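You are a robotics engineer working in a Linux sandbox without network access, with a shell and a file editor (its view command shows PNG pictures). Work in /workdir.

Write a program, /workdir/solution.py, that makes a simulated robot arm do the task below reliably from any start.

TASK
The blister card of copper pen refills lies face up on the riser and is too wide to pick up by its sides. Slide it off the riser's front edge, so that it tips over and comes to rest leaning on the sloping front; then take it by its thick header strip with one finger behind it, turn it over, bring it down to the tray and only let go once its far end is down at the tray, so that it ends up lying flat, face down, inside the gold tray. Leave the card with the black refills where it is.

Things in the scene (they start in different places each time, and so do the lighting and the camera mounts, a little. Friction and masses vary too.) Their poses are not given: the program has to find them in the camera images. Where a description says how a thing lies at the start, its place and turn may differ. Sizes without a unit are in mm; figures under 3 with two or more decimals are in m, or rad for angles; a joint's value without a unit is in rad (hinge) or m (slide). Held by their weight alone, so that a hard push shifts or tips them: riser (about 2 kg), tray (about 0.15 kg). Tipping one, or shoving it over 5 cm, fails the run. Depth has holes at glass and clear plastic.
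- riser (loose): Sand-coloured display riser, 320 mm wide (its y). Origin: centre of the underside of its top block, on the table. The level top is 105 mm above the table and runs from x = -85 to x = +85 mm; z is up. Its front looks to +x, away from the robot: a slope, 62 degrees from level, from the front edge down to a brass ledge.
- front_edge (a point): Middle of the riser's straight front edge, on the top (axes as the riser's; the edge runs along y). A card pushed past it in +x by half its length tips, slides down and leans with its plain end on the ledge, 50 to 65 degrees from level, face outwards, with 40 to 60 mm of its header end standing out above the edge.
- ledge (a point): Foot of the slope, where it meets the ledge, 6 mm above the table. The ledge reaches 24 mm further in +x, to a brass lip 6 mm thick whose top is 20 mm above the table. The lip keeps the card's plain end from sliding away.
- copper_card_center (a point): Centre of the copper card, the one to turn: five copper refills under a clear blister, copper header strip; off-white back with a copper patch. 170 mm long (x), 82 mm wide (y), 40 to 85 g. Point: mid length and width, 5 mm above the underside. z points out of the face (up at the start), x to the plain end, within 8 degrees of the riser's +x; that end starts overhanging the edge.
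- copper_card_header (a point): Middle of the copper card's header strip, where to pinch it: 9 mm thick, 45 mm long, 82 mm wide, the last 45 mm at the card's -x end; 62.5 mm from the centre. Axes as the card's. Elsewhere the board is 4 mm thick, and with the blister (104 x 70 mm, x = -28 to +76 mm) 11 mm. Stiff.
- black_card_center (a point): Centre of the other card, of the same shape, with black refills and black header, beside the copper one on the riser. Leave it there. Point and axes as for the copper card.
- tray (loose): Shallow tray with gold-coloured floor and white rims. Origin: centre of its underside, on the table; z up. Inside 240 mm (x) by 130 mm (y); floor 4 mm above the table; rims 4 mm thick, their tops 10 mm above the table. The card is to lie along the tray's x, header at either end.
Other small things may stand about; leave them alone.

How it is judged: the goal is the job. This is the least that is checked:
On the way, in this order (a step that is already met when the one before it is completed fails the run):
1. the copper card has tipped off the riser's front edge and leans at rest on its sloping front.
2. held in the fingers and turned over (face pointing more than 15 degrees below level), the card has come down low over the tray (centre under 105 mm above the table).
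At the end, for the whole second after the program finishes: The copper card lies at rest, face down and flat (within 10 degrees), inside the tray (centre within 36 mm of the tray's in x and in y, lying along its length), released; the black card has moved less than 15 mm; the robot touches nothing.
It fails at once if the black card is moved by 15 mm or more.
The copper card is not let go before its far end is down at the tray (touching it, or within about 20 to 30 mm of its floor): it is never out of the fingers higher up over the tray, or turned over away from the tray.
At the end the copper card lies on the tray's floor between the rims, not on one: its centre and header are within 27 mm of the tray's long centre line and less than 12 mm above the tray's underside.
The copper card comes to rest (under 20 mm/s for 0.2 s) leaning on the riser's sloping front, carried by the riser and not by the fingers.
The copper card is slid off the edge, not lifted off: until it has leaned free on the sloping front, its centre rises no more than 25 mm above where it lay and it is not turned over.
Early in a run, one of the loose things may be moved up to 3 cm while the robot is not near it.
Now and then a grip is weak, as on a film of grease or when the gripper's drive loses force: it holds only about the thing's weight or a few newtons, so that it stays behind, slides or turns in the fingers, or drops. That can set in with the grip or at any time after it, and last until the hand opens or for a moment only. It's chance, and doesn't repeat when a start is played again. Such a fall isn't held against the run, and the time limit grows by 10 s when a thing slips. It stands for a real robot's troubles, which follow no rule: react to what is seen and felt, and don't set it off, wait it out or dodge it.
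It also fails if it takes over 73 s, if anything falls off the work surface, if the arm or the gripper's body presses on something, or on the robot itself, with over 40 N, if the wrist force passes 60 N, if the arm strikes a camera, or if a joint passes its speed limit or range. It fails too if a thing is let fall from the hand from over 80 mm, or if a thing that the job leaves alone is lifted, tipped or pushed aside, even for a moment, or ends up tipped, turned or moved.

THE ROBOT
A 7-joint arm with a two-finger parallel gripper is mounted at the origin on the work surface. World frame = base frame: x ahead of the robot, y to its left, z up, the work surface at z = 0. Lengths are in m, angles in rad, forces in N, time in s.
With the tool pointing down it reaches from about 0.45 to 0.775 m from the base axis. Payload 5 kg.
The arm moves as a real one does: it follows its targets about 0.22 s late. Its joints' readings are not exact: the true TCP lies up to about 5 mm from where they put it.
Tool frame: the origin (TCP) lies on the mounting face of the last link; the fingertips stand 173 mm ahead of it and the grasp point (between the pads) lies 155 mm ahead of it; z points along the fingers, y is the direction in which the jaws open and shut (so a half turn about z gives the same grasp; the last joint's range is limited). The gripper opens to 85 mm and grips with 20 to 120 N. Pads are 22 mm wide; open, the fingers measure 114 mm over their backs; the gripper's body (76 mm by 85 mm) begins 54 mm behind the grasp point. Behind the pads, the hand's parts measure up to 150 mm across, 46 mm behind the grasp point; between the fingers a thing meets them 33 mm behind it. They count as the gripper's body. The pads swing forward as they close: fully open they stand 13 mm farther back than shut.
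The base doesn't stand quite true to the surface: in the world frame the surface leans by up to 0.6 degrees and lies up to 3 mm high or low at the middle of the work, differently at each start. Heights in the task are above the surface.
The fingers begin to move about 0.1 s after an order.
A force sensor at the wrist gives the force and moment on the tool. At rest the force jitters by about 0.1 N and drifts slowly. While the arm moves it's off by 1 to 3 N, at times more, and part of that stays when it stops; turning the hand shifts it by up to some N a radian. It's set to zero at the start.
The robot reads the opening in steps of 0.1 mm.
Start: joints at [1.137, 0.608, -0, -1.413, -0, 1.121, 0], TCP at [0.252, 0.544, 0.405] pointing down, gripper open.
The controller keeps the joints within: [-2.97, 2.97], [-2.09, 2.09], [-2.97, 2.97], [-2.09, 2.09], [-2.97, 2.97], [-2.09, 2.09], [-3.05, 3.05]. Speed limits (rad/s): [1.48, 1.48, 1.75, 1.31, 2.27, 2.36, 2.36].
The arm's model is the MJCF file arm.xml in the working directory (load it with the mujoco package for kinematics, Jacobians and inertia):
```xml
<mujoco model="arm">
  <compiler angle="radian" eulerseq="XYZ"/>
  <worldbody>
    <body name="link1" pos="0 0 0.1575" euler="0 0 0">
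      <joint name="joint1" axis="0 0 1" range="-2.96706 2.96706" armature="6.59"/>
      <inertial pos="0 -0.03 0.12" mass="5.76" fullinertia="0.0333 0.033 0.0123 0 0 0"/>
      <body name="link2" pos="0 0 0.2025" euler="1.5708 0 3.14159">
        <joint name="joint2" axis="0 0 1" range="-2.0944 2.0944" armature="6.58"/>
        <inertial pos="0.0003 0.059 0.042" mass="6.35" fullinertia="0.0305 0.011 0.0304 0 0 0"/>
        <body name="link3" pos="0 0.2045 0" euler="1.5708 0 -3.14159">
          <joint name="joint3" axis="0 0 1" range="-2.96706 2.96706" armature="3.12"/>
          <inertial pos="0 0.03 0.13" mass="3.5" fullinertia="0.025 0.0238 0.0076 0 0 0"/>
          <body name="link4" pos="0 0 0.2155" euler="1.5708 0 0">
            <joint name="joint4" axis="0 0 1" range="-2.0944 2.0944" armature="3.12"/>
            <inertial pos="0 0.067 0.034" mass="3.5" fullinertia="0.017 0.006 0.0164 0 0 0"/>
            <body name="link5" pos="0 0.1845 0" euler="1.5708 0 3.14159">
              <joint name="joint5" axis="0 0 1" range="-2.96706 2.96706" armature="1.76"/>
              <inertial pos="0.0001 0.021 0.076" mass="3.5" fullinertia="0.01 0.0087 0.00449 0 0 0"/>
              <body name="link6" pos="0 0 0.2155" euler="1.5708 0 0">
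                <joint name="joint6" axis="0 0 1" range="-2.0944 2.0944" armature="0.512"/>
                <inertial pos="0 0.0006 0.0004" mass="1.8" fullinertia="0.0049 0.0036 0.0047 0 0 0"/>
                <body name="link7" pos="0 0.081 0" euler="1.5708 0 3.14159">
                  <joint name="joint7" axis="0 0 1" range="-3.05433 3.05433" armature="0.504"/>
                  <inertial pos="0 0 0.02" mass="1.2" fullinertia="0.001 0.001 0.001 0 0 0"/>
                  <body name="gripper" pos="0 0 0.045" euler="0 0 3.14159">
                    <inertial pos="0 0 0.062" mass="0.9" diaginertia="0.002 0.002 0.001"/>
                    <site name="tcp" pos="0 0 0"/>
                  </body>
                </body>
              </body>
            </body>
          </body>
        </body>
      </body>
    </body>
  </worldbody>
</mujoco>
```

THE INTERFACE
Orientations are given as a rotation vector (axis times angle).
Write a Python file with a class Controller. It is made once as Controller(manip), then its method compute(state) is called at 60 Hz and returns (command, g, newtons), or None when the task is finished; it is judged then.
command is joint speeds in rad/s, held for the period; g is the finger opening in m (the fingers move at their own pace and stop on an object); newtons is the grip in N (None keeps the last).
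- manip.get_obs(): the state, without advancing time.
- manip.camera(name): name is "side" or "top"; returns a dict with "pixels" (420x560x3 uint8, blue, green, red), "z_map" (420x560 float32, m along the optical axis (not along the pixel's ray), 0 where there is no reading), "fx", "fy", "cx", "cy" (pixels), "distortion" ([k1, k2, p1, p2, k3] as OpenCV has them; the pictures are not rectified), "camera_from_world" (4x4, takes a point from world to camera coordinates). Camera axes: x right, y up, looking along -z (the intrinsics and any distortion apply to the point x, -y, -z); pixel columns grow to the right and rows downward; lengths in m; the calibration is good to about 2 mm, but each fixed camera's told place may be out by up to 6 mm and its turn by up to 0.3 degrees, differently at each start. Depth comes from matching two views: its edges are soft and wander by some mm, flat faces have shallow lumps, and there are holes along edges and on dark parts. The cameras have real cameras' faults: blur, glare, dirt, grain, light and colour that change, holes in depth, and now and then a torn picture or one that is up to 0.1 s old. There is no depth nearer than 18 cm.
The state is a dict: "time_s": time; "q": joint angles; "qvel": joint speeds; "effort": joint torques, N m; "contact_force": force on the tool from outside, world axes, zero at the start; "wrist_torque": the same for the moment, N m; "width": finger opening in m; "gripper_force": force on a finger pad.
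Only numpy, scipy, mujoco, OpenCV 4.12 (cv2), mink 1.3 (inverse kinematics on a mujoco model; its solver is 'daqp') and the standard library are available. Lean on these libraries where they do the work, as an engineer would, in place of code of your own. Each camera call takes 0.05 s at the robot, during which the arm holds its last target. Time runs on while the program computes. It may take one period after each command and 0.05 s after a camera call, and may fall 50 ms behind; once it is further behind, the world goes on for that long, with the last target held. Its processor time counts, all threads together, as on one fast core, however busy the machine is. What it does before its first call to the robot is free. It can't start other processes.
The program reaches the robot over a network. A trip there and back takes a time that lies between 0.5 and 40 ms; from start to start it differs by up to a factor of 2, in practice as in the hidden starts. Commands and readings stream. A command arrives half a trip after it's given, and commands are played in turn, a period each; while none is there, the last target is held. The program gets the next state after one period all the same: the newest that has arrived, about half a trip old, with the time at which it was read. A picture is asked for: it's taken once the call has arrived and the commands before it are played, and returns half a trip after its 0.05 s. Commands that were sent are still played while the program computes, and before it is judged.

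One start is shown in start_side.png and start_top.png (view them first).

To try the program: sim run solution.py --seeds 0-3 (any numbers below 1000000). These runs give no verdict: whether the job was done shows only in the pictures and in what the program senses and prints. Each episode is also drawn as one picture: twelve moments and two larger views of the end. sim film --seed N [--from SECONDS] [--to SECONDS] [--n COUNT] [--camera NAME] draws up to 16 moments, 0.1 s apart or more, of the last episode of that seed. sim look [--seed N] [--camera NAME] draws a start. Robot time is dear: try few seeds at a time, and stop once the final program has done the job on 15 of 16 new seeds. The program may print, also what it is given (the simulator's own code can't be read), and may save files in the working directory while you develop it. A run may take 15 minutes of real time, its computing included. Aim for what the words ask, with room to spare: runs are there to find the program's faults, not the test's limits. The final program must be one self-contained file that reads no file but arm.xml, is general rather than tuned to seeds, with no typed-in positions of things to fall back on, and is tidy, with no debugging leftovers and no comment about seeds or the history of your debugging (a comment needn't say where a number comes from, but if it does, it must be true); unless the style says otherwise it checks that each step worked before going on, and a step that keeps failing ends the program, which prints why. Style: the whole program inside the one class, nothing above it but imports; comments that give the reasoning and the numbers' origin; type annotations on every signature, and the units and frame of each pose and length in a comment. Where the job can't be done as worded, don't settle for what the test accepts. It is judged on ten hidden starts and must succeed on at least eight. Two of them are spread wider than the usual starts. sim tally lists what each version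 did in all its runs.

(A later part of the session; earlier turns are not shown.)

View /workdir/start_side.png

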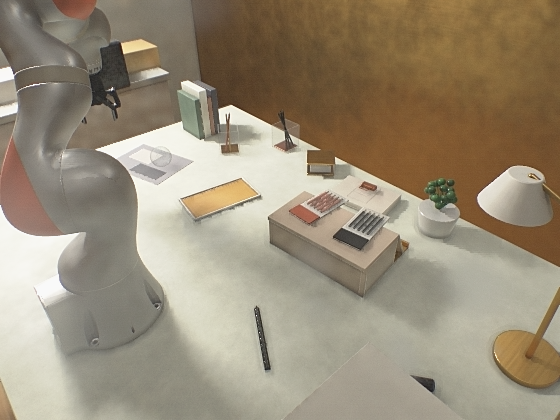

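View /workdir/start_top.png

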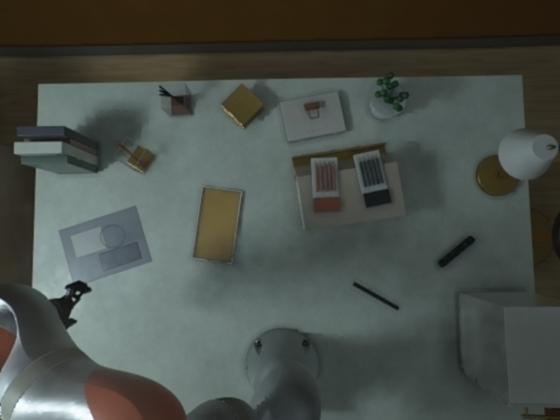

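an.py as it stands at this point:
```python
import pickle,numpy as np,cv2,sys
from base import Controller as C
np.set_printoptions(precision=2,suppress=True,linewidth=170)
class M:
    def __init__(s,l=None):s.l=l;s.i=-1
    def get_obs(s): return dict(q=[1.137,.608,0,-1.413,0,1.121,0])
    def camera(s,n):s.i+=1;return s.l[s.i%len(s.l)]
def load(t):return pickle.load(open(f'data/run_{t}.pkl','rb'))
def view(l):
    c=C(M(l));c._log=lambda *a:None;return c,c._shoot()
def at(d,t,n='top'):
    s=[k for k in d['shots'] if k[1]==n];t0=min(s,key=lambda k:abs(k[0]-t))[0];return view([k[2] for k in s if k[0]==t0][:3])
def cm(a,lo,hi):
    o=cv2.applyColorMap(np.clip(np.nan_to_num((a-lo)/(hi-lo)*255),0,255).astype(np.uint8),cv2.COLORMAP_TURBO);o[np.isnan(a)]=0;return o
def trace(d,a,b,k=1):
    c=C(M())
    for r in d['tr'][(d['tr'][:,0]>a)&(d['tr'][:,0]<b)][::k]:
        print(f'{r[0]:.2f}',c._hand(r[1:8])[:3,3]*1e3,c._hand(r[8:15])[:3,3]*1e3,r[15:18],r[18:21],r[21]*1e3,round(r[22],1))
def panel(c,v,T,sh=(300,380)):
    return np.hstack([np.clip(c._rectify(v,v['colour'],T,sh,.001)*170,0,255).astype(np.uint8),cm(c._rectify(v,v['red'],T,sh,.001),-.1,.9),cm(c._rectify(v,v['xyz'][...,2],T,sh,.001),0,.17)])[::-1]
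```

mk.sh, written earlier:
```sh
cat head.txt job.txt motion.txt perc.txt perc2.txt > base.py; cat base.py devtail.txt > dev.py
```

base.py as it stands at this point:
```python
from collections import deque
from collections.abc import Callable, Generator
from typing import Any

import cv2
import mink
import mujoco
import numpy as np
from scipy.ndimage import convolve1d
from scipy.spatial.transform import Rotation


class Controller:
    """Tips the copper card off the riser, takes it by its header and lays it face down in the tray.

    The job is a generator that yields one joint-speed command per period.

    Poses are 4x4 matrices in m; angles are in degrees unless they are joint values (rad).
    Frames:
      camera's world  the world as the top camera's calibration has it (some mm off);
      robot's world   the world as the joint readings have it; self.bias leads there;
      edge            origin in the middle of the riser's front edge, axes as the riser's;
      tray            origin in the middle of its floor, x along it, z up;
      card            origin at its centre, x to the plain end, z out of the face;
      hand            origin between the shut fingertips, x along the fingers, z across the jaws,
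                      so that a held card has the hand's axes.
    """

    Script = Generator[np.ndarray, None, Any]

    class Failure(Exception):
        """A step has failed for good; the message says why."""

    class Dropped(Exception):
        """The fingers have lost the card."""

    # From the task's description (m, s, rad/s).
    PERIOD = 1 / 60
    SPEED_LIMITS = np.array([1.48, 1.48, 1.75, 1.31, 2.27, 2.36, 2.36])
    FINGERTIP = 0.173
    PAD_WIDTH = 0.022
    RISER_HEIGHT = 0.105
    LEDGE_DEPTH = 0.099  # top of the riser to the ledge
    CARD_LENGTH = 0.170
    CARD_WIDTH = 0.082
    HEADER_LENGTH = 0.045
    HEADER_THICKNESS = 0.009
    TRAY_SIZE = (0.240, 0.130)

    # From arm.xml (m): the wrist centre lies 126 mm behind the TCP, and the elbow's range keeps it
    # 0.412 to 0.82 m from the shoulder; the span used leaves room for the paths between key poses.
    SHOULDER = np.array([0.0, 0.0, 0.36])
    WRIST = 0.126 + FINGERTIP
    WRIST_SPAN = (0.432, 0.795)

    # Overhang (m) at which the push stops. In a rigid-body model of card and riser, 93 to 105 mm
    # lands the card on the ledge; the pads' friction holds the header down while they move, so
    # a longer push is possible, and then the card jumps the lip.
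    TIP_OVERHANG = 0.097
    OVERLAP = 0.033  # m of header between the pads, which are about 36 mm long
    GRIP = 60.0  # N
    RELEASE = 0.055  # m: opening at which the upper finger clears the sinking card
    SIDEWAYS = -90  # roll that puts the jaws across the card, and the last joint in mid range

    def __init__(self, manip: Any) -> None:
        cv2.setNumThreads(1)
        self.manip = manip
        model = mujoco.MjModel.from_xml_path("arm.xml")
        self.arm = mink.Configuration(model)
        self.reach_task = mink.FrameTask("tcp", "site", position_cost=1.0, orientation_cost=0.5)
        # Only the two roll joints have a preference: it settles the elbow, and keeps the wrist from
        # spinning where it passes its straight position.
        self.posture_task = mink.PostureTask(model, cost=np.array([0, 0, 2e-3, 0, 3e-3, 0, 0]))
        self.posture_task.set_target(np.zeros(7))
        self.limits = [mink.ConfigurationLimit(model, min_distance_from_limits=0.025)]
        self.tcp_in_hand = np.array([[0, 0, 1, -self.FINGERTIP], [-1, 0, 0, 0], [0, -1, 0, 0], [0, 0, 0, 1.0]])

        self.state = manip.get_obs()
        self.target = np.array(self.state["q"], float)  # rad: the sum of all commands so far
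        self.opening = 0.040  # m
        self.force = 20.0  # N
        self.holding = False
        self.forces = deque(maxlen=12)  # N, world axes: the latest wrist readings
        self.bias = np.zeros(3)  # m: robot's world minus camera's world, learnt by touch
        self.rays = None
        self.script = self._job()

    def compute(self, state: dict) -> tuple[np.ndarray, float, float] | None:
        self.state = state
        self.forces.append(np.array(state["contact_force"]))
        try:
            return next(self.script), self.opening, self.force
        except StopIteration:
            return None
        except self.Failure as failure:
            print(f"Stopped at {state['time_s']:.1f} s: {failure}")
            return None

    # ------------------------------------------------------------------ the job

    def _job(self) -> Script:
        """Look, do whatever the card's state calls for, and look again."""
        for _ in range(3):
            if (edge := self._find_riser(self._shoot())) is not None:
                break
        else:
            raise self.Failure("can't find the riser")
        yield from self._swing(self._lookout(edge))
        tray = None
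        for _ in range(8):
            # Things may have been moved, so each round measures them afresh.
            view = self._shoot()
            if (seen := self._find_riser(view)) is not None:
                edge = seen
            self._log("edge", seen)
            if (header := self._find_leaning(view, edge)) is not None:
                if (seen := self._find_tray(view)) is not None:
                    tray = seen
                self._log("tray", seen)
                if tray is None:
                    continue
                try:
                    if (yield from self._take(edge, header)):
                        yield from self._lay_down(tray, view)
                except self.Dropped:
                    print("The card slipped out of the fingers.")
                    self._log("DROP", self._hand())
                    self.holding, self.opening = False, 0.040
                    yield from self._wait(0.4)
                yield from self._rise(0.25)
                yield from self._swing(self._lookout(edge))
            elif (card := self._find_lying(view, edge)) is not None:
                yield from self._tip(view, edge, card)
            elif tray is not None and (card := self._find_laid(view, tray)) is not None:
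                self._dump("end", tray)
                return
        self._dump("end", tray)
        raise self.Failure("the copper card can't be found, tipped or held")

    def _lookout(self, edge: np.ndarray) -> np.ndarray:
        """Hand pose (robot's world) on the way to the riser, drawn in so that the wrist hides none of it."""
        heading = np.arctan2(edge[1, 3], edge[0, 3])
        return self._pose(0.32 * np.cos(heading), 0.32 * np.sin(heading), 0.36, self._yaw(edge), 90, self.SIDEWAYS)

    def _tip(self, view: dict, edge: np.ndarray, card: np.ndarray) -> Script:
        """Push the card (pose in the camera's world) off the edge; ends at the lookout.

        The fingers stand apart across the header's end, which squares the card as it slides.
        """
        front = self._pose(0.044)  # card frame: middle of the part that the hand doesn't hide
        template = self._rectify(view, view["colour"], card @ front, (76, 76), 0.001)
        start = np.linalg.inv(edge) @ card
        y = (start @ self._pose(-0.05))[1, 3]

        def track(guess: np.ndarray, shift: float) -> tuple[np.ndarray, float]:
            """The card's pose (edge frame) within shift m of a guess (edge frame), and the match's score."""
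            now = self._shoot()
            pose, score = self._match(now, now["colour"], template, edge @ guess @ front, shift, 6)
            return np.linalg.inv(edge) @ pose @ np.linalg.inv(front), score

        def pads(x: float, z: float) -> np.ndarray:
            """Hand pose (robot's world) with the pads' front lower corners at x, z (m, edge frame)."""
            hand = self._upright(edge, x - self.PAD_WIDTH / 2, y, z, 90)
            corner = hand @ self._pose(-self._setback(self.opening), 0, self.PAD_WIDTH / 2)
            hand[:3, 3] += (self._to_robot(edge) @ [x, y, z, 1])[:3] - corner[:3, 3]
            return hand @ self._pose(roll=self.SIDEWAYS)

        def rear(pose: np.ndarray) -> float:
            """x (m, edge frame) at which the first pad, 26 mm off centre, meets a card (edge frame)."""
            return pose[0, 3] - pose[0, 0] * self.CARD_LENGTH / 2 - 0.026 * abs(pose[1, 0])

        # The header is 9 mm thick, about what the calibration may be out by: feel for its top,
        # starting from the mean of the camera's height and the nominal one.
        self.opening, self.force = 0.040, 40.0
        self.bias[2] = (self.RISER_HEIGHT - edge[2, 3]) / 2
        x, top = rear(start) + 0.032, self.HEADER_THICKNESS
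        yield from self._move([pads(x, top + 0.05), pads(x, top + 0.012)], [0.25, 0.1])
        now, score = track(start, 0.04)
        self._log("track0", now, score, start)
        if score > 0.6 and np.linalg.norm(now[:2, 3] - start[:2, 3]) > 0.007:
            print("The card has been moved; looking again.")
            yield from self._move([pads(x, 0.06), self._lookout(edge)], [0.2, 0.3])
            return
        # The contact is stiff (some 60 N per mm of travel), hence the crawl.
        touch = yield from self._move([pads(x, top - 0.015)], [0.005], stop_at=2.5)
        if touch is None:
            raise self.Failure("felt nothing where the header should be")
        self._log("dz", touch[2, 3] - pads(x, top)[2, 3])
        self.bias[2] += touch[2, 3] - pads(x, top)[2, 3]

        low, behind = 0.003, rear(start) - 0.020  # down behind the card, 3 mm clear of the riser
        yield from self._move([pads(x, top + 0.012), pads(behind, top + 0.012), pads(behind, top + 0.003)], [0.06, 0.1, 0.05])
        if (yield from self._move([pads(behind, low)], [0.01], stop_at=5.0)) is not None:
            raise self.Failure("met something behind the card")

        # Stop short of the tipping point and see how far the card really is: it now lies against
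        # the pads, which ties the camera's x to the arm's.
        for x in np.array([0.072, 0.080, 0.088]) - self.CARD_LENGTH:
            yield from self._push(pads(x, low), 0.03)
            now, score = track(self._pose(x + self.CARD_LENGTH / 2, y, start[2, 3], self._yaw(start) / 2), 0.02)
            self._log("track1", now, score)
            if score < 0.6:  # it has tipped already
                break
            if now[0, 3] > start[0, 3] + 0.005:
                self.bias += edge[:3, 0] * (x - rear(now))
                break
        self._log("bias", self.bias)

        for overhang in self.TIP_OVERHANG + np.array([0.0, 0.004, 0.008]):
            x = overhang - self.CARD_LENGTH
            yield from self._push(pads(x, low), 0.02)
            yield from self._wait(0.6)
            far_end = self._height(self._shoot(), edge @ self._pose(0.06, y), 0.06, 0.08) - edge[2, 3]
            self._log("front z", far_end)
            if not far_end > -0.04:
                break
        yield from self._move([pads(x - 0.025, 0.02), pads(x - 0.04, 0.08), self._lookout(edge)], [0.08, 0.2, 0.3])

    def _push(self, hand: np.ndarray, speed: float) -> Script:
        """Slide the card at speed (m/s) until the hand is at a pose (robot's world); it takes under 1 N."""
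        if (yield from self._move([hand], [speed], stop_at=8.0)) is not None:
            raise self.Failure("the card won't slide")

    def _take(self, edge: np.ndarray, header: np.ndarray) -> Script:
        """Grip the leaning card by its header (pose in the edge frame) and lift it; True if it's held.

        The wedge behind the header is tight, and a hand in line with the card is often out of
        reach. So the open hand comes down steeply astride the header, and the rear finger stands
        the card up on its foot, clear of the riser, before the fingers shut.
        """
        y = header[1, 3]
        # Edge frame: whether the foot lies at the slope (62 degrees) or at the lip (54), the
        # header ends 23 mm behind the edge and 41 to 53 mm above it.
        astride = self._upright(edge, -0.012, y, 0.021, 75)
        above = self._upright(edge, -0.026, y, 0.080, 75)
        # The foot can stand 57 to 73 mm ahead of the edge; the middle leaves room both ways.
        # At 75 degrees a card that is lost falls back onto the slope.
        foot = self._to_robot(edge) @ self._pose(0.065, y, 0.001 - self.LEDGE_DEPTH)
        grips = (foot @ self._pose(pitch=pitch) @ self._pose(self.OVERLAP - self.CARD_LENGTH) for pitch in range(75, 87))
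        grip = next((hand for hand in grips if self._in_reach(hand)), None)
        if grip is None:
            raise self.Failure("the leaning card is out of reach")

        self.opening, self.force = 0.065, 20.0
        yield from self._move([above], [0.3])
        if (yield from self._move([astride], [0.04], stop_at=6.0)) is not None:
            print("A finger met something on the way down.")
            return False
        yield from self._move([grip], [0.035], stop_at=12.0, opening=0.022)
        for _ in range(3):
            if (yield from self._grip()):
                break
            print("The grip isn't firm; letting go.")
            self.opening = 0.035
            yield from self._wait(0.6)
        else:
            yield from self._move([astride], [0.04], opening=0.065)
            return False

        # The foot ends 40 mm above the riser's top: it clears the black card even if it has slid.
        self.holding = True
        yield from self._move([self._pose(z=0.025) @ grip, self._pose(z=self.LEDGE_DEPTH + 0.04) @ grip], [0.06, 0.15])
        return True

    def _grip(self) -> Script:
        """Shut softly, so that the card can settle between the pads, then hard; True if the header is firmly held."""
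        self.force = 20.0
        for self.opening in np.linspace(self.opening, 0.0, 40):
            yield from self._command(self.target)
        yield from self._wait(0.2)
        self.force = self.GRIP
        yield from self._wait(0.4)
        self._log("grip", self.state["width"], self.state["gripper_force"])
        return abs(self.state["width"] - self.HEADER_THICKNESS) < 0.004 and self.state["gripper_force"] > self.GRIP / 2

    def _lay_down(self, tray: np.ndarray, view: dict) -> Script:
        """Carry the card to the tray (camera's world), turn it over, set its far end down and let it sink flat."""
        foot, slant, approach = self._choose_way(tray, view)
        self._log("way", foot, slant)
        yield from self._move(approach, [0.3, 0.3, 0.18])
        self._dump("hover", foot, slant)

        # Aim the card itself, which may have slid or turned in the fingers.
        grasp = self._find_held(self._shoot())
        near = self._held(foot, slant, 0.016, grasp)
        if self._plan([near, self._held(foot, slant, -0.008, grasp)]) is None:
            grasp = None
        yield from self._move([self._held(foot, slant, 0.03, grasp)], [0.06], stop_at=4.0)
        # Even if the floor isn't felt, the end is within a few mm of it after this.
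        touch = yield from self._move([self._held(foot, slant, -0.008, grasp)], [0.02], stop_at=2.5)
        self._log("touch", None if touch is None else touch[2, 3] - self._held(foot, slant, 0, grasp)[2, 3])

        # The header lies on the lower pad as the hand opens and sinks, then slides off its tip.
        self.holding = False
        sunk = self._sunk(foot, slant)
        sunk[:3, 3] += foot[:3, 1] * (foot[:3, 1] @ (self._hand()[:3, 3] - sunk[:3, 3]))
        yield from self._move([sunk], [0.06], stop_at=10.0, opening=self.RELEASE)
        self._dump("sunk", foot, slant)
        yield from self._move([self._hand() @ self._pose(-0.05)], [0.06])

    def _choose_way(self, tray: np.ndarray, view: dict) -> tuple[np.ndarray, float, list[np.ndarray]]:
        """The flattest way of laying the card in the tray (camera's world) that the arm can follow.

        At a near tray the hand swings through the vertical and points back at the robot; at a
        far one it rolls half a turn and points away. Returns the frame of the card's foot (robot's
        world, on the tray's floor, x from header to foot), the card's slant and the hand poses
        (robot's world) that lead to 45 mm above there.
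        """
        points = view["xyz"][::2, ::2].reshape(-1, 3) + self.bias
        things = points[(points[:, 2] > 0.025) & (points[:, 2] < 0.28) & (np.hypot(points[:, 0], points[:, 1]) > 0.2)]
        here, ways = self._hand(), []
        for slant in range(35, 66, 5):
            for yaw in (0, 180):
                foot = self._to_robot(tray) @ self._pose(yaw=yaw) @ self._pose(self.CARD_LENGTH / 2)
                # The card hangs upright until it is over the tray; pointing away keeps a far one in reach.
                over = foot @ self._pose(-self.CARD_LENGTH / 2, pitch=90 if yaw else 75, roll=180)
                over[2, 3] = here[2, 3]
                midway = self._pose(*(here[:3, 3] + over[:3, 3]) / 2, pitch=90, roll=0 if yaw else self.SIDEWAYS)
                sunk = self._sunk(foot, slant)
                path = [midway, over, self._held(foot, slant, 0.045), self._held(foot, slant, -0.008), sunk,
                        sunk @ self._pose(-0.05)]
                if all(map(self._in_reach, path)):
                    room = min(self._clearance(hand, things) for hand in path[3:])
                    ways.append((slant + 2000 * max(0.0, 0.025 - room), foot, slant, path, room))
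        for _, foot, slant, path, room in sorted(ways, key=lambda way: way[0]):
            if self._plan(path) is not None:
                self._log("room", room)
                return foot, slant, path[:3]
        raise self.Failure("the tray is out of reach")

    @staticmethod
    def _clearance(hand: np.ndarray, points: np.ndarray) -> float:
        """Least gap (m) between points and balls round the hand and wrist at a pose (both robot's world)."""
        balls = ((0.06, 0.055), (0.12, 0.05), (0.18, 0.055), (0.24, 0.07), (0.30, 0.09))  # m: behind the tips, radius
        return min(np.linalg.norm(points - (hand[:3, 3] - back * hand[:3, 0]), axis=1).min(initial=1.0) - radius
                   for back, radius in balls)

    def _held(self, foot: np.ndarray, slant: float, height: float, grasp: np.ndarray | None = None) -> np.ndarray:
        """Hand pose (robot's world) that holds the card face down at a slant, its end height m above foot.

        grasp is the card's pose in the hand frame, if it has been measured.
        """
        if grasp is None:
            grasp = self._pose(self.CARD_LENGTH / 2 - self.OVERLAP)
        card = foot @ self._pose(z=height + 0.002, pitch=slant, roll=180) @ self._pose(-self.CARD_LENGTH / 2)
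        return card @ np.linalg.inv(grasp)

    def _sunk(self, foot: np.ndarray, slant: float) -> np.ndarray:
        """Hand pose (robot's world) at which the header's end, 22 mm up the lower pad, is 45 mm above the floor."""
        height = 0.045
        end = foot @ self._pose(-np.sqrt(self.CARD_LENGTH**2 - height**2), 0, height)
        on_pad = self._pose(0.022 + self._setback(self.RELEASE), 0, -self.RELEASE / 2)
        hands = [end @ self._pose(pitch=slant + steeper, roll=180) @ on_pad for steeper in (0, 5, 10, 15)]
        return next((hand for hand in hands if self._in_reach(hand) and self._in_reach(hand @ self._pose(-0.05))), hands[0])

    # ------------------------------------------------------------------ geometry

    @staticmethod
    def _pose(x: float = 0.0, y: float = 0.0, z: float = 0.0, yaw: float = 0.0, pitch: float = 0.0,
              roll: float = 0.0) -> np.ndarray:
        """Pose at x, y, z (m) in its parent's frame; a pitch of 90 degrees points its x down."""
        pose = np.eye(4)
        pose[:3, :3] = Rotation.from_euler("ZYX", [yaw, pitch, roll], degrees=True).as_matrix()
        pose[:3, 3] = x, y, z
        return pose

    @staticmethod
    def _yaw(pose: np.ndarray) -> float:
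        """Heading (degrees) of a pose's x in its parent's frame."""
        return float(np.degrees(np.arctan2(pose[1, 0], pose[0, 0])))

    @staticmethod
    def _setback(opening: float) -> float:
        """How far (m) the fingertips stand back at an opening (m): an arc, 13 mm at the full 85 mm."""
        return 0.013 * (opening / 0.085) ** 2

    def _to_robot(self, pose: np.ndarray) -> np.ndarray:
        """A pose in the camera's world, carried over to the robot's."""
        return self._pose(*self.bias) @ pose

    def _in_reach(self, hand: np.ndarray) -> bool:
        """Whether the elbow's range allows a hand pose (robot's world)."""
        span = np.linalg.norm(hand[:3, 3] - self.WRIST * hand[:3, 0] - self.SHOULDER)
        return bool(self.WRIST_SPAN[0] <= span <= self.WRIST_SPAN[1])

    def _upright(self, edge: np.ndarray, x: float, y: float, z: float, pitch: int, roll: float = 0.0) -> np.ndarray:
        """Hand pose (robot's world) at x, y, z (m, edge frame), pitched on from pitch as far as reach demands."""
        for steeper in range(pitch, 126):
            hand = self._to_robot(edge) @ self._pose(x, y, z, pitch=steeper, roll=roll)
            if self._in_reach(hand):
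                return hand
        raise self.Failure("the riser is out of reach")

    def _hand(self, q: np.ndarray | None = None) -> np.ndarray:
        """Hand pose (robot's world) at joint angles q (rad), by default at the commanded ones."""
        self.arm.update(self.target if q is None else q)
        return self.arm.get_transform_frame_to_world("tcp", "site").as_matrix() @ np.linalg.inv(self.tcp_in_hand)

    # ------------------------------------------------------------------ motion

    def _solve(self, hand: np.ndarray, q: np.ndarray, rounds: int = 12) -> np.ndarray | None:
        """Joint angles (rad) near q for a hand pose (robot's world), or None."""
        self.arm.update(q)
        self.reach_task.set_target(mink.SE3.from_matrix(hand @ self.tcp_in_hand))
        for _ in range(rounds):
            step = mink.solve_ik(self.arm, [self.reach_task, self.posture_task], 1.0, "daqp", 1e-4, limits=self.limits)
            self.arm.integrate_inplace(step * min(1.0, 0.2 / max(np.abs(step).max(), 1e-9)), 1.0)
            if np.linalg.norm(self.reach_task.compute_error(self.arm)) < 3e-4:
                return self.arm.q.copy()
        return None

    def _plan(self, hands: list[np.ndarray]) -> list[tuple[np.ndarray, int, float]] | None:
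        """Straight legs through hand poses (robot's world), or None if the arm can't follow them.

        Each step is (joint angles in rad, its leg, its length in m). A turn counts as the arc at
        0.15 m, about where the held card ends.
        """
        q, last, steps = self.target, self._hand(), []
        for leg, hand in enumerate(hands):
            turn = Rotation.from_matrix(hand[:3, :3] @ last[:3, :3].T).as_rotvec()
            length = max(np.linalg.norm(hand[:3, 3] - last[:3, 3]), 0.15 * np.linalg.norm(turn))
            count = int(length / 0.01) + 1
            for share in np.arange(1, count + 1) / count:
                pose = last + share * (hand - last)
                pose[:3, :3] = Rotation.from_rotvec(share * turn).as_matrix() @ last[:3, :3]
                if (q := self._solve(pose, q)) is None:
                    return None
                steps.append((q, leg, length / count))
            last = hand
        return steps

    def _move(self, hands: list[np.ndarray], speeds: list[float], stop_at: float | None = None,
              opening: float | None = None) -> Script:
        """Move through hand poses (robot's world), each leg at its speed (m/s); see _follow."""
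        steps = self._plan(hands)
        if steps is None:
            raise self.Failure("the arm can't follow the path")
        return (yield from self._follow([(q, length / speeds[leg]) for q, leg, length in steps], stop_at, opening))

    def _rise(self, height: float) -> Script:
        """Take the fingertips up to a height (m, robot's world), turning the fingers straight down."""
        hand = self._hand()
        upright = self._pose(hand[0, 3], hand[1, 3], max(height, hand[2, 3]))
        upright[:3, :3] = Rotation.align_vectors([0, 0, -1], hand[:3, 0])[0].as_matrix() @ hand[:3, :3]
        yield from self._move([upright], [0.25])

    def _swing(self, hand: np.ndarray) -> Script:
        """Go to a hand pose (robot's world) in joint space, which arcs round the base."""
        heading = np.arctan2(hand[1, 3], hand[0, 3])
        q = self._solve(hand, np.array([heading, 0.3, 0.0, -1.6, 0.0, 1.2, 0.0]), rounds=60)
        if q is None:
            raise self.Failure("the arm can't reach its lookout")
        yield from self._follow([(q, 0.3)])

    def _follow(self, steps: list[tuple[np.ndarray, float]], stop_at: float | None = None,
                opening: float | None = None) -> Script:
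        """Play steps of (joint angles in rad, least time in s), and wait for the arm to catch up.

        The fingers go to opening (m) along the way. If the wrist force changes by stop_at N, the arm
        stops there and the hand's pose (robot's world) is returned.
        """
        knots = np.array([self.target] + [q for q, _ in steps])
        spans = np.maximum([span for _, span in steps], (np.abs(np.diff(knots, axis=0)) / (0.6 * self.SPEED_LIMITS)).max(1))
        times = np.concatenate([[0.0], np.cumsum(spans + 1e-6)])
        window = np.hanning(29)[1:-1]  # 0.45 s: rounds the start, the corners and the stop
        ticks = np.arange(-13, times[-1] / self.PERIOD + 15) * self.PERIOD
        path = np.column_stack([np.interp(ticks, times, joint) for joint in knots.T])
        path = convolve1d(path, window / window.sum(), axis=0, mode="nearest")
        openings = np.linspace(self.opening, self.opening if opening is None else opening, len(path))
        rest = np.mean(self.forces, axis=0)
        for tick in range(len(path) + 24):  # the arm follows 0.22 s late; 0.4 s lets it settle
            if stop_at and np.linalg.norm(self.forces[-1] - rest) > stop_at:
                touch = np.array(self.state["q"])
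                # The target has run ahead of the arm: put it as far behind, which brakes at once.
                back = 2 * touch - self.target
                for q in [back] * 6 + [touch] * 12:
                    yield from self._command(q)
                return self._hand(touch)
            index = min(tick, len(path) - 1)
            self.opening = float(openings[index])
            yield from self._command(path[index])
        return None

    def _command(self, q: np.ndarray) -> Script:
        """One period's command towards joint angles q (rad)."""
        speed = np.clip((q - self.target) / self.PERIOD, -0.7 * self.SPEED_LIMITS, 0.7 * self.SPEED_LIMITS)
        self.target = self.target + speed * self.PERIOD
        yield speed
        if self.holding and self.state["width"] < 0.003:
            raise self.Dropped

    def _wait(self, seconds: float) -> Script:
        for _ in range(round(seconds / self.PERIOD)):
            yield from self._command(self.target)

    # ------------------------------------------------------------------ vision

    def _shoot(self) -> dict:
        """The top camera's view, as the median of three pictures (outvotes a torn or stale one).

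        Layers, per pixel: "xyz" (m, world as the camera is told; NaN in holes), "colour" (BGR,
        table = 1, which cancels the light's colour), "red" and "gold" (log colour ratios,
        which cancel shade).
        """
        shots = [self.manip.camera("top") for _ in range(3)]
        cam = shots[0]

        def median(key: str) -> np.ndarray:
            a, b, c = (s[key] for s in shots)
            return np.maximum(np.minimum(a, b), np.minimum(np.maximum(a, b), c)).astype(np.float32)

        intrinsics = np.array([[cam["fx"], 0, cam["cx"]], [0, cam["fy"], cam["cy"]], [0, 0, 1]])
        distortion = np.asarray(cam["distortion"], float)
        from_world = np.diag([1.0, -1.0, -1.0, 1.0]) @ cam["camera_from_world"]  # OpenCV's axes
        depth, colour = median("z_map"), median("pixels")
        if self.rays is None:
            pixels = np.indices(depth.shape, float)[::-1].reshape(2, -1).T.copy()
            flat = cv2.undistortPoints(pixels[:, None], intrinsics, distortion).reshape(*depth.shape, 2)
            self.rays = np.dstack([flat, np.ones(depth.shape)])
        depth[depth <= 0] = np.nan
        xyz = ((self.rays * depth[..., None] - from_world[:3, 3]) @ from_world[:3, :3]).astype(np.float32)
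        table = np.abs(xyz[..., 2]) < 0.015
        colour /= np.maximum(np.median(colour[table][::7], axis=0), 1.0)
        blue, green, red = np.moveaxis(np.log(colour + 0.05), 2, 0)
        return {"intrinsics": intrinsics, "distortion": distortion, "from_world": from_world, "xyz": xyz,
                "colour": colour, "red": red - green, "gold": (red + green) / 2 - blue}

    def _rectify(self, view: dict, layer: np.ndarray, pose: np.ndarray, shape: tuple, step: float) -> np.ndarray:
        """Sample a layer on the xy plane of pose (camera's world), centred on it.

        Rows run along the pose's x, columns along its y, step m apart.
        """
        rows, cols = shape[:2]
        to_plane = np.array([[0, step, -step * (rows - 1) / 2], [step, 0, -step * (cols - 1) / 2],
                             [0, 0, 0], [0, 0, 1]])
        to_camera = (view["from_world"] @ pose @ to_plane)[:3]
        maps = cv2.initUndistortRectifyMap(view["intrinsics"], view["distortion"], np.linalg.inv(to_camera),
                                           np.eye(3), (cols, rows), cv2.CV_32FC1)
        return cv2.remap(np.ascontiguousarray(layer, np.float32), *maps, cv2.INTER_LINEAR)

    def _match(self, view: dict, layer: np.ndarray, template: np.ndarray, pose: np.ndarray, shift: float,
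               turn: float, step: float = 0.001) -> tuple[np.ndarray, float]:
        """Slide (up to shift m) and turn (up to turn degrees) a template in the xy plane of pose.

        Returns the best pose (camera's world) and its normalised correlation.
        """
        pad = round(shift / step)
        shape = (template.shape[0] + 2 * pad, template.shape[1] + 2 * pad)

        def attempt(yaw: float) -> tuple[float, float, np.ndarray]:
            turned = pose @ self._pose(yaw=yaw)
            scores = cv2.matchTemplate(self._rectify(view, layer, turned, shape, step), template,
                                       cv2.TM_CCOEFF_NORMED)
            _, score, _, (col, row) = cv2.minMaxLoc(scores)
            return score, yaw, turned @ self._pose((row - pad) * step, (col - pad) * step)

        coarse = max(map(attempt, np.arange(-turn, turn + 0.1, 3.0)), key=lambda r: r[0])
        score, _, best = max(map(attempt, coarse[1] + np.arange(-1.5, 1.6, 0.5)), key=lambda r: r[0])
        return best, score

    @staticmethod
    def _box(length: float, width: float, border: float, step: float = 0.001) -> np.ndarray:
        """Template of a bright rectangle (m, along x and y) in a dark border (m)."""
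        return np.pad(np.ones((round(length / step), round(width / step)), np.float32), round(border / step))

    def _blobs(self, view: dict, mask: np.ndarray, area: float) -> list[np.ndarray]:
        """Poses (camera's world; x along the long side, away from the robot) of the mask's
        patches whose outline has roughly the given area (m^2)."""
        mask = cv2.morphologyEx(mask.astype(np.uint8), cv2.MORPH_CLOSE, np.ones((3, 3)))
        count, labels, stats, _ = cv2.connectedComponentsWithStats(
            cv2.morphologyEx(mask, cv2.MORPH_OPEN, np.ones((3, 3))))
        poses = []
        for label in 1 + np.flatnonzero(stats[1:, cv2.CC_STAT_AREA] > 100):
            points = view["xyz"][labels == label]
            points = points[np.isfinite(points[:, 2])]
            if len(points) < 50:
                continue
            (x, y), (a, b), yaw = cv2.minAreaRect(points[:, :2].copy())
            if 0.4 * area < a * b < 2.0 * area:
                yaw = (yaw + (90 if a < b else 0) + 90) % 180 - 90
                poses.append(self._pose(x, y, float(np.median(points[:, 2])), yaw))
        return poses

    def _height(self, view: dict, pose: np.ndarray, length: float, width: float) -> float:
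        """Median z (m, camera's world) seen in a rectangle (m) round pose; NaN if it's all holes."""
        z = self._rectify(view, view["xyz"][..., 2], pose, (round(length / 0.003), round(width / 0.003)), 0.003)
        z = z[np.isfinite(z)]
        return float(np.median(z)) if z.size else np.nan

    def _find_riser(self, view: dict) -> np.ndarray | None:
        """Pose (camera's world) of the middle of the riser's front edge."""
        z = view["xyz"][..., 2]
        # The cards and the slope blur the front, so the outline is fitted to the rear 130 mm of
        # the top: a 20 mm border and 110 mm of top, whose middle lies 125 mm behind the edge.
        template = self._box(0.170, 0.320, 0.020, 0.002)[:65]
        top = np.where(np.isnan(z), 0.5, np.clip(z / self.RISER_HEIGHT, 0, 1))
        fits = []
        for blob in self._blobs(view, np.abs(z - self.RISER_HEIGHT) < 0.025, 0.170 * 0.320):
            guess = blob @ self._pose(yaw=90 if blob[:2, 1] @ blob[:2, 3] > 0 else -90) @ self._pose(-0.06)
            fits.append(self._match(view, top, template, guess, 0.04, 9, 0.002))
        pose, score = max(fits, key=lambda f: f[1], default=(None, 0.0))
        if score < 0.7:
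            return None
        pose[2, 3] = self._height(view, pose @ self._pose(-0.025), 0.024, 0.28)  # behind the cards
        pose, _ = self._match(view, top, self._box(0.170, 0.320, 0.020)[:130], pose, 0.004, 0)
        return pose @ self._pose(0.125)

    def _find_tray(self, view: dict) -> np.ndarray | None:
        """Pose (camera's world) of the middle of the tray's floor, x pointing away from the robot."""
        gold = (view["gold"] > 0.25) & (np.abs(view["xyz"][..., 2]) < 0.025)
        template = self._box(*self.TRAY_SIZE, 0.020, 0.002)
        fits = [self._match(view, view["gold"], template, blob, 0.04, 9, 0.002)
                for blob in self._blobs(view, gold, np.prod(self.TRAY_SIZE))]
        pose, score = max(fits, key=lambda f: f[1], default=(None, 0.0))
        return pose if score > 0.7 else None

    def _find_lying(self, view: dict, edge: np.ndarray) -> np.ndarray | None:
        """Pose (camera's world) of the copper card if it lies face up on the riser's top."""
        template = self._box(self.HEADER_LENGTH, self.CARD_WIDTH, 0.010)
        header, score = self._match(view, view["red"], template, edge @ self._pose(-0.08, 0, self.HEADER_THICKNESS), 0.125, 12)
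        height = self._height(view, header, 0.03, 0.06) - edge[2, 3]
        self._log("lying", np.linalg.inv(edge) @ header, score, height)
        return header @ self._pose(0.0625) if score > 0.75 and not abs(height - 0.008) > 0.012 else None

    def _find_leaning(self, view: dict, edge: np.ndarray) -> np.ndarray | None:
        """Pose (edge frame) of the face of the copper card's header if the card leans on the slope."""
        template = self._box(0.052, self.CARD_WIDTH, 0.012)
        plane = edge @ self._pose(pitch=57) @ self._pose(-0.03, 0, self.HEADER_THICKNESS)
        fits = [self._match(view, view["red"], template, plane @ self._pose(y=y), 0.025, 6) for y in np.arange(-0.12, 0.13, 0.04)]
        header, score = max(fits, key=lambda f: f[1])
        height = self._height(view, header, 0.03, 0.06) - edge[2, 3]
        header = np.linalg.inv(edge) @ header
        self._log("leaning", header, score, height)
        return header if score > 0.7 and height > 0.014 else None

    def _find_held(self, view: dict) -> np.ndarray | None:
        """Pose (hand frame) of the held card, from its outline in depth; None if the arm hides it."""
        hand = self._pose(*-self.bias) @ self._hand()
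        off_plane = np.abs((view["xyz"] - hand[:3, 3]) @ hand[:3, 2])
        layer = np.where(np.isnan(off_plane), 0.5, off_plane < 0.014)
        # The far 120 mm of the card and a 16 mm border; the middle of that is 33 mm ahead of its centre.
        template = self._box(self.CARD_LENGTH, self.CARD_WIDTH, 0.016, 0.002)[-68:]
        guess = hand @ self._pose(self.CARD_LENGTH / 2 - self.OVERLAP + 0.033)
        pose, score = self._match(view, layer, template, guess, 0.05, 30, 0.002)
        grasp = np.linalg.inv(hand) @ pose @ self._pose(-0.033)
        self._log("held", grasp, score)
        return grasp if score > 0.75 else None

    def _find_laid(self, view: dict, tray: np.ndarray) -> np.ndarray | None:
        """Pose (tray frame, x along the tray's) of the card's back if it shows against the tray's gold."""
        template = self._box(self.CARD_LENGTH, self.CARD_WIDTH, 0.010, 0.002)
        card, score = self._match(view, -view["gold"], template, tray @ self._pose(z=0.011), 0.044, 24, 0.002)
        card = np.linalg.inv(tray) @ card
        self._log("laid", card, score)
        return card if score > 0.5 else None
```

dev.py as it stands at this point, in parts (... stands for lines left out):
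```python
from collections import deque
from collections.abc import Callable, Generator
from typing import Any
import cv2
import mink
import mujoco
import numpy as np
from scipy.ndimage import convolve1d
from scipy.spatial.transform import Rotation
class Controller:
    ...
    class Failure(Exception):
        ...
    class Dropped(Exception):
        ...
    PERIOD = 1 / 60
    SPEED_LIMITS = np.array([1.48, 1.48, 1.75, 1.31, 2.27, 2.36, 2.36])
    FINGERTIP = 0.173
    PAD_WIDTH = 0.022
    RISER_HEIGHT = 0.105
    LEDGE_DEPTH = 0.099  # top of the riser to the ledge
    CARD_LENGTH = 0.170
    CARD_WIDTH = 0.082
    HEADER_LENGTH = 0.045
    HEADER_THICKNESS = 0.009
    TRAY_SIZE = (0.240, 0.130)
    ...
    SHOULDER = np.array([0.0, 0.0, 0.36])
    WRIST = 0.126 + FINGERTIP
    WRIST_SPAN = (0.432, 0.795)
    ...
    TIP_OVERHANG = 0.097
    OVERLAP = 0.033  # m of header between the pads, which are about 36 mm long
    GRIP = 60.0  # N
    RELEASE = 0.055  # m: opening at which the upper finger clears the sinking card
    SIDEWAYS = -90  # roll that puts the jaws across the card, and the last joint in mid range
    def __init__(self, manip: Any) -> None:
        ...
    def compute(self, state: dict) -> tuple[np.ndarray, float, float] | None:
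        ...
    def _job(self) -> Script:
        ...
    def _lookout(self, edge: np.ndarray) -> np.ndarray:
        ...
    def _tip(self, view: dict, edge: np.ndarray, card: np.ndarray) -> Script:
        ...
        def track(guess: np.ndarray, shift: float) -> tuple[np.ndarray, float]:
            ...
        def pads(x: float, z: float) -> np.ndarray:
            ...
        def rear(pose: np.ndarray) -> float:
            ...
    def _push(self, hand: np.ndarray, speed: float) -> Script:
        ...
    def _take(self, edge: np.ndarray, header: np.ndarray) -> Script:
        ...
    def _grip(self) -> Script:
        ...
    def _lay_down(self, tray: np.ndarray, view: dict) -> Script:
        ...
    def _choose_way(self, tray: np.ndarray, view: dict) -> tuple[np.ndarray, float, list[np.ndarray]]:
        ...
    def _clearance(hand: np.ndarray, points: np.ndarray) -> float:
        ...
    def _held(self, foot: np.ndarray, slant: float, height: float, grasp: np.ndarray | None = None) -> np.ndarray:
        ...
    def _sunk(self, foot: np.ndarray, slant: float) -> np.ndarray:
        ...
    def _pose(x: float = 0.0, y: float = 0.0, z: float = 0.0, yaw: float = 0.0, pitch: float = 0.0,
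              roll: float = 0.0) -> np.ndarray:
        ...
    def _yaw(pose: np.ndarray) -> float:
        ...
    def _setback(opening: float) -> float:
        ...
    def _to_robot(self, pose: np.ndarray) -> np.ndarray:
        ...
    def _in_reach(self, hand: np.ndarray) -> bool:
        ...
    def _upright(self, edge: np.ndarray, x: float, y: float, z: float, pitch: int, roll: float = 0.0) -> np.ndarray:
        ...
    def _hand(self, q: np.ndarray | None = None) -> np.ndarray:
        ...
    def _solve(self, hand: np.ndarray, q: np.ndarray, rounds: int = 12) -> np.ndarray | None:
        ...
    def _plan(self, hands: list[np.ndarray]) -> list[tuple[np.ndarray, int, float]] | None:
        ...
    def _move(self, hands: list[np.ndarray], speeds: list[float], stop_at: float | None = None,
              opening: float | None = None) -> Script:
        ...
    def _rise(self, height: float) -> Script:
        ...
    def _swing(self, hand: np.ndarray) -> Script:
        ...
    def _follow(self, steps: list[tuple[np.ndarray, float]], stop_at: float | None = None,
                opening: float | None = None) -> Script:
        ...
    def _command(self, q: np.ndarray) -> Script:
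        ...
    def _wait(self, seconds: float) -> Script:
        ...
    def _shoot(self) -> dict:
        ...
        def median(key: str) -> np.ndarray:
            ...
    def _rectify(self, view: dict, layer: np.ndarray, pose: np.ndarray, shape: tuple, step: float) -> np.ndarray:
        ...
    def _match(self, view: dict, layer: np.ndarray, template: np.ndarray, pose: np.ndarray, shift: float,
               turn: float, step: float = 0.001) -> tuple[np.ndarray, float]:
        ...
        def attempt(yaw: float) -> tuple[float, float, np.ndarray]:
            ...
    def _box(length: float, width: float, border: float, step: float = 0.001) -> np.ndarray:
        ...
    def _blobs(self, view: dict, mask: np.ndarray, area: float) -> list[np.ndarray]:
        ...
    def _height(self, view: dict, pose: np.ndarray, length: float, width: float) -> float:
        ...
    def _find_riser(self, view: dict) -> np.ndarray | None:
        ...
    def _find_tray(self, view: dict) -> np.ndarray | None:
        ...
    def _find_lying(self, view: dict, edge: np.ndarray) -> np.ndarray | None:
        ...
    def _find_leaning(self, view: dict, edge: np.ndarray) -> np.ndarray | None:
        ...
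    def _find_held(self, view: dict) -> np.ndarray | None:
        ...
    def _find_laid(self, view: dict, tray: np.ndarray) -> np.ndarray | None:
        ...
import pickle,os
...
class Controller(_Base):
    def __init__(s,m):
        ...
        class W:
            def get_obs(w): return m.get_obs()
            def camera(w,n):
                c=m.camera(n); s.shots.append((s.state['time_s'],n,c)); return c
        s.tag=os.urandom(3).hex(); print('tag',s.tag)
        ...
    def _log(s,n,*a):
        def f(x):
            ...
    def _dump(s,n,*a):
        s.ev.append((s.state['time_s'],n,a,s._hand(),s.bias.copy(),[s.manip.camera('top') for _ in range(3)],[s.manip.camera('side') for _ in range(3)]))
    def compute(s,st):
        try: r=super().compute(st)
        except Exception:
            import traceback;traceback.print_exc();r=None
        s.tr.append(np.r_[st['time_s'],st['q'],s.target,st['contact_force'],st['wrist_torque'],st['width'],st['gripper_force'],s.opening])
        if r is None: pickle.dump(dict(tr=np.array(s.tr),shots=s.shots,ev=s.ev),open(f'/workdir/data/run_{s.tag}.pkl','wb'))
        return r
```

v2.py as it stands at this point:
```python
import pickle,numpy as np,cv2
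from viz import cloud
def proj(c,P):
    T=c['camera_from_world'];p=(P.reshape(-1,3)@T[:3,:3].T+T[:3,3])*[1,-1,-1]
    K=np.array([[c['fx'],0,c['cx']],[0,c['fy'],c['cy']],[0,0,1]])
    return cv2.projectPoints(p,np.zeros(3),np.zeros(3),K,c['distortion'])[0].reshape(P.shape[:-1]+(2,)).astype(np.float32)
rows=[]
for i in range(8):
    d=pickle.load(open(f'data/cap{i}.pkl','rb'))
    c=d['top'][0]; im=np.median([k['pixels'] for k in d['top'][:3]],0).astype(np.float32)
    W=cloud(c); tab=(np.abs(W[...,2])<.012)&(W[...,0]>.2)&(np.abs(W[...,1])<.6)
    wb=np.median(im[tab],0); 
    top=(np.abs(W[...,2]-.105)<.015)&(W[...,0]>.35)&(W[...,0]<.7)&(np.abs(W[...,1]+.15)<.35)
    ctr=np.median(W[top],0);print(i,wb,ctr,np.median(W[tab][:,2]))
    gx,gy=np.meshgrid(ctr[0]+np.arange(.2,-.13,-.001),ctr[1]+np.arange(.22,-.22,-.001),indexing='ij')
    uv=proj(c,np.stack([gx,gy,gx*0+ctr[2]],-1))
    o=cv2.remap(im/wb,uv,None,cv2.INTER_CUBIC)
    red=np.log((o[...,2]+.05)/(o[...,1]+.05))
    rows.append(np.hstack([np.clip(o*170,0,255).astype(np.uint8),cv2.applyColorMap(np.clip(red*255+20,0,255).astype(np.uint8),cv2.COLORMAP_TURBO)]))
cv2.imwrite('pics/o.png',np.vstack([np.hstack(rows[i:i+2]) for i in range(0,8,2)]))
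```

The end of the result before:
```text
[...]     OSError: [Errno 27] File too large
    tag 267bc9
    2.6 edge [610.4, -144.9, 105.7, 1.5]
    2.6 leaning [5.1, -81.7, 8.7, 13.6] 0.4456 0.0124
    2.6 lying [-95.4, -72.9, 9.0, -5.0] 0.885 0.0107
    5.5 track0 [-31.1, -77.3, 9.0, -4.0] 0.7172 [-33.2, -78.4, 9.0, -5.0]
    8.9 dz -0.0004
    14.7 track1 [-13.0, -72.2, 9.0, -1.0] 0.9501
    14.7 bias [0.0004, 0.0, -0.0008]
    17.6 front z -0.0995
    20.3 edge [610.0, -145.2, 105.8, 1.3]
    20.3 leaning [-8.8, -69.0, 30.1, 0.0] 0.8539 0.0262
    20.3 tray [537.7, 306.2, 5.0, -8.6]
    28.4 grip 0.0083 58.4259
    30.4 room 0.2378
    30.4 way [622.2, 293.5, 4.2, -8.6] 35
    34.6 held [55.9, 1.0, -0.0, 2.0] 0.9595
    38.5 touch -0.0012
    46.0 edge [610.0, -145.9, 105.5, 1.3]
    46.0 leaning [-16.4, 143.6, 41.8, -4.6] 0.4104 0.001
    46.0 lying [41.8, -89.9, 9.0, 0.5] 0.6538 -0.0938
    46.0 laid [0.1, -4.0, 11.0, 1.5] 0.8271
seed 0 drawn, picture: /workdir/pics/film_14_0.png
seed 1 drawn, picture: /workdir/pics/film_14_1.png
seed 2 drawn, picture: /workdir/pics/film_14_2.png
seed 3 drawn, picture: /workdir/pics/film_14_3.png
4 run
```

```bash
cd /workdir; rm data/run_{18402c,482907,259bd8,267bc9}.pkl; python - <<'E'
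def sub(f,*prs):
    s=open(f).read()
    for a,b in prs:
        assert a in s,(f,a)
        s=s.replace(a,b)
    open(f,'w').write(s)
sub('perc.txt',
("def _shoot(self) -> dict:","def _shoot(self, name: str = \"top\") -> dict:"),
("The top camera's view,","A camera's view,"),
("(m, world as the camera is told; NaN in holes)","(m, camera's world; NaN in holes)"),
('self.manip.camera("top")','self.manip.camera(name)'),
("""        depth, colour = median""","""        if name == "side":
            from_world = from_world @ self._pose(*self.side_offset)
        depth, colour = median"""),
("if self.rays is None:","if name not in self.rays:"),
("self.rays = np.dstack","self.rays[name] = np.dstack"),
("(self.rays * depth","(self.rays[name] * depth"))
sub('head.txt',("        self.rays = None\n","        self.side_offset = np.zeros(3)  # m: the side camera's world minus the top camera's\n        self.rays = {}  # per camera: each pixel's direction, undistorted\n"))
sub('job.txt',
("0.32 * np.cos(heading), 0.32 * np.sin(heading), 0.36","0.28 * np.cos(heading), 0.28 * np.sin(heading), 0.395"),
("""        front = self._pose(0.044)  # card frame: middle of the part that the hand doesn't hide
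        template = self._rectify(view, view["colour"], card @ front, (76, 76), 0.001)
""","""        template, anchor = self._learn_card(view, edge, card)
"""),
("""            now = self._shoot()
            pose, score = self._match(now, now["colour"], template, edge @ guess @ front, shift, 6)
            return np.linalg.inv(edge) @ pose @ np.linalg.inv(front), score
""","""            side = self._shoot("side")
            pose, score = self._match(side, side["colour"], template, edge @ guess @ anchor, shift, 6)
            return np.linalg.inv(edge) @ pose @ np.linalg.inv(anchor), score
"""),
("self.opening, self.force = 0.040, 40.0","self.opening, self.force = 0.034, 40.0"),
("26 mm off centre","23 mm off centre"),("0.026 * abs","0.023 * abs"),
("""            yield from self._wait(0.6)
            far_end = self._height(self._shoot(), edge @ self._pose(0.06, y), 0.06, 0.08) - edge[2, 3]
            self._log("front z", far_end)
            if not far_end > -0.04:
                break
        yield from self._move([pads(x - 0.025, 0.02), pads(x - 0.04, 0.08)""","""            yield from self._move([pads(x - 0.006, low)], [0.03])  # frees the header from the pads
            yield from self._wait(0.3)
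            now, score = track(self._pose(overhang - self.CARD_LENGTH / 2, now[1, 3], start[2, 3]), 0.01)
            self._log("track2", now, score)
            if score < 0.6:
                break
        yield from self._move([pads(x - 0.025, 0.02), pads(x - 0.04, 0.08)"""),
("grasp = self._find_held(self._shoot())","grasp = self._find_held()"),
)
s=open('perc2.txt').read()
a=s.index("    def _find_held");b=s.index("    def _find_laid")
s=s[:a]+'''    def _learn_card(self, view: dict, edge: np.ndarray, card: np.ndarray) -> tuple[np.ndarray, np.ndarray]:
        """The side camera's template of the lying card's refills, and its pose in the card frame.

        The wrist hides the card from the top camera during the push, but not from the side one.
        Finding the same refills in both views also brings the side camera into the top one's world
        (the frame of edge and card).
        """
        anchor = self._pose(0.026, 0, -0.002)
        shape = (108, 72)  # mm: about the blister
        side = self._shoot("side")
        lift = np.nan_to_num(self._height(side, edge @ self._pose(-0.085), 0.14, 0.28) - edge[2, 3])
        refills = self._pose(z=lift) @ card @ anchor
        seen, score = self._match(side, side["colour"][..., 1],
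                                  self._rectify(view, view["colour"][..., 1], card @ anchor, shape, 0.001), refills, 0.02, 0)
        if score > 0.4:
            refills[:3, 3] = seen[:3, 3]
        self.side_offset += refills[:3, 3] - (card @ anchor)[:3, 3]
        self._log("side", self.side_offset, score)
        return self._rectify(side, side["colour"], refills, shape, 0.001), anchor

    def _find_held(self) -> np.ndarray | None:
        """Pose (hand frame) of the held card, from its outline in depth; None if neither camera sees it."""
        hand = self._pose(*-self.bias) @ self._hand()
        # The far 120 mm of the card and a 16 mm border; the middle of that is 33 mm ahead of its centre.
        template = self._box(self.CARD_LENGTH, self.CARD_WIDTH, 0.016, 0.002)[-68:]
        guess = hand @ self._pose(self.CARD_LENGTH / 2 - self.OVERLAP + 0.033)
        out = None
        for name in ("side", "top"):
            view = self._shoot(name)
            beyond = (view["xyz"] - hand[:3, 3]) @ hand[:3, 2]  # m under the card's plane
            layer = np.where(beyond > 0.014, 0.0, np.where(beyond > -0.014, 1.0, 0.5))  # 0.5: hidden or a hole
            pose, score = self._match(view, layer, template, guess, 0.05, 30, 0.002)
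            grasp = np.linalg.inv(hand) @ pose @ self._pose(-0.033)
            self._log("held", name, grasp, score)
            if score > 0.7:
                out = grasp
        return out

'''+s[b:]
open('perc2.txt','w').write(s)
sub('devtail.txt',("s.shots.append((s.state['time_s'],n,c)); return c","""s.k+=1
                if s.k%3==1 and len(s.shots)<32: s.shots.append((s.state['time_s'],n,dict(c,z_map=c['z_map'].astype(np.float16))))
                return c"""),("s.tr=[];","s.k=0;s.tr=[];"),("c=m.camera(n); ","c=m.camera(n)\n                "),
("        s.ev.append((s.state['time_s'],n,a,s._hand(),s.bias.copy(),[s.manip.camera('top') for _ in range(3)],[s.manip.camera('side') for _ in range(3)]))","        s.ev.append((s.state['time_s'],n,a,s._hand(),s.bias.copy(),s.side_offset.copy()))"),
("        if r is None: pickle","""        if s.holding and st['gripper_force']<30 and not getattr(s,'wk',0): s._log('WEAK',st['gripper_force'],st['width'])
        s.wk=s.holding and st['gripper_force']<30
        if r is None: pickle"""))
E
sh mk.sh; python - <<'E'
from an import *
class M2(M):
    def camera(s,n):s.i+=1;return s.l[n][s.i%4]
o=[]
for i in range(8):
    c=C(M2(pickle.load(open(f'data/cap{i}.pkl','rb'))));c._log=lambda n,*a:n=='side' and print(i,a[0]*1e3,a[1])
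    v=c._shoot();e=c._find_riser(v);k=c._find_lying(v,e);t,a=c._learn_card(v,e,k)
    s=c._shoot('side')
    o.append(np.vstack([np.clip(c._rectify(w,w['colour'],k@a,(140,110),.001)*170,0,255).astype(np.uint8) for w in(v,s)]))
cv2.imwrite('pics/o.png',cv2.resize(np.hstack(o),None,fx=2,fy=2))
E
```

View /workdir/pics/o.png

```text
0 [ 0.34  5.99 -5.86] 0.880449116230011
1 [ -0.98 -15.27   2.78] 0.9056769609451294
2 [-7.07 -0.26 -6.4 ] 0.8925808668136597
3 [-2.7   5.8  -0.18] 0.8857761025428772
4 [2.86 3.44 2.22] 0.9235849380493164
5 [-3.33 -1.39 10.96] 0.8535630702972412
6 [1.45 3.86 2.8 ] 0.8930156826972961
7 [-6.09  5.91  6.36] 0.8901879787445068
```

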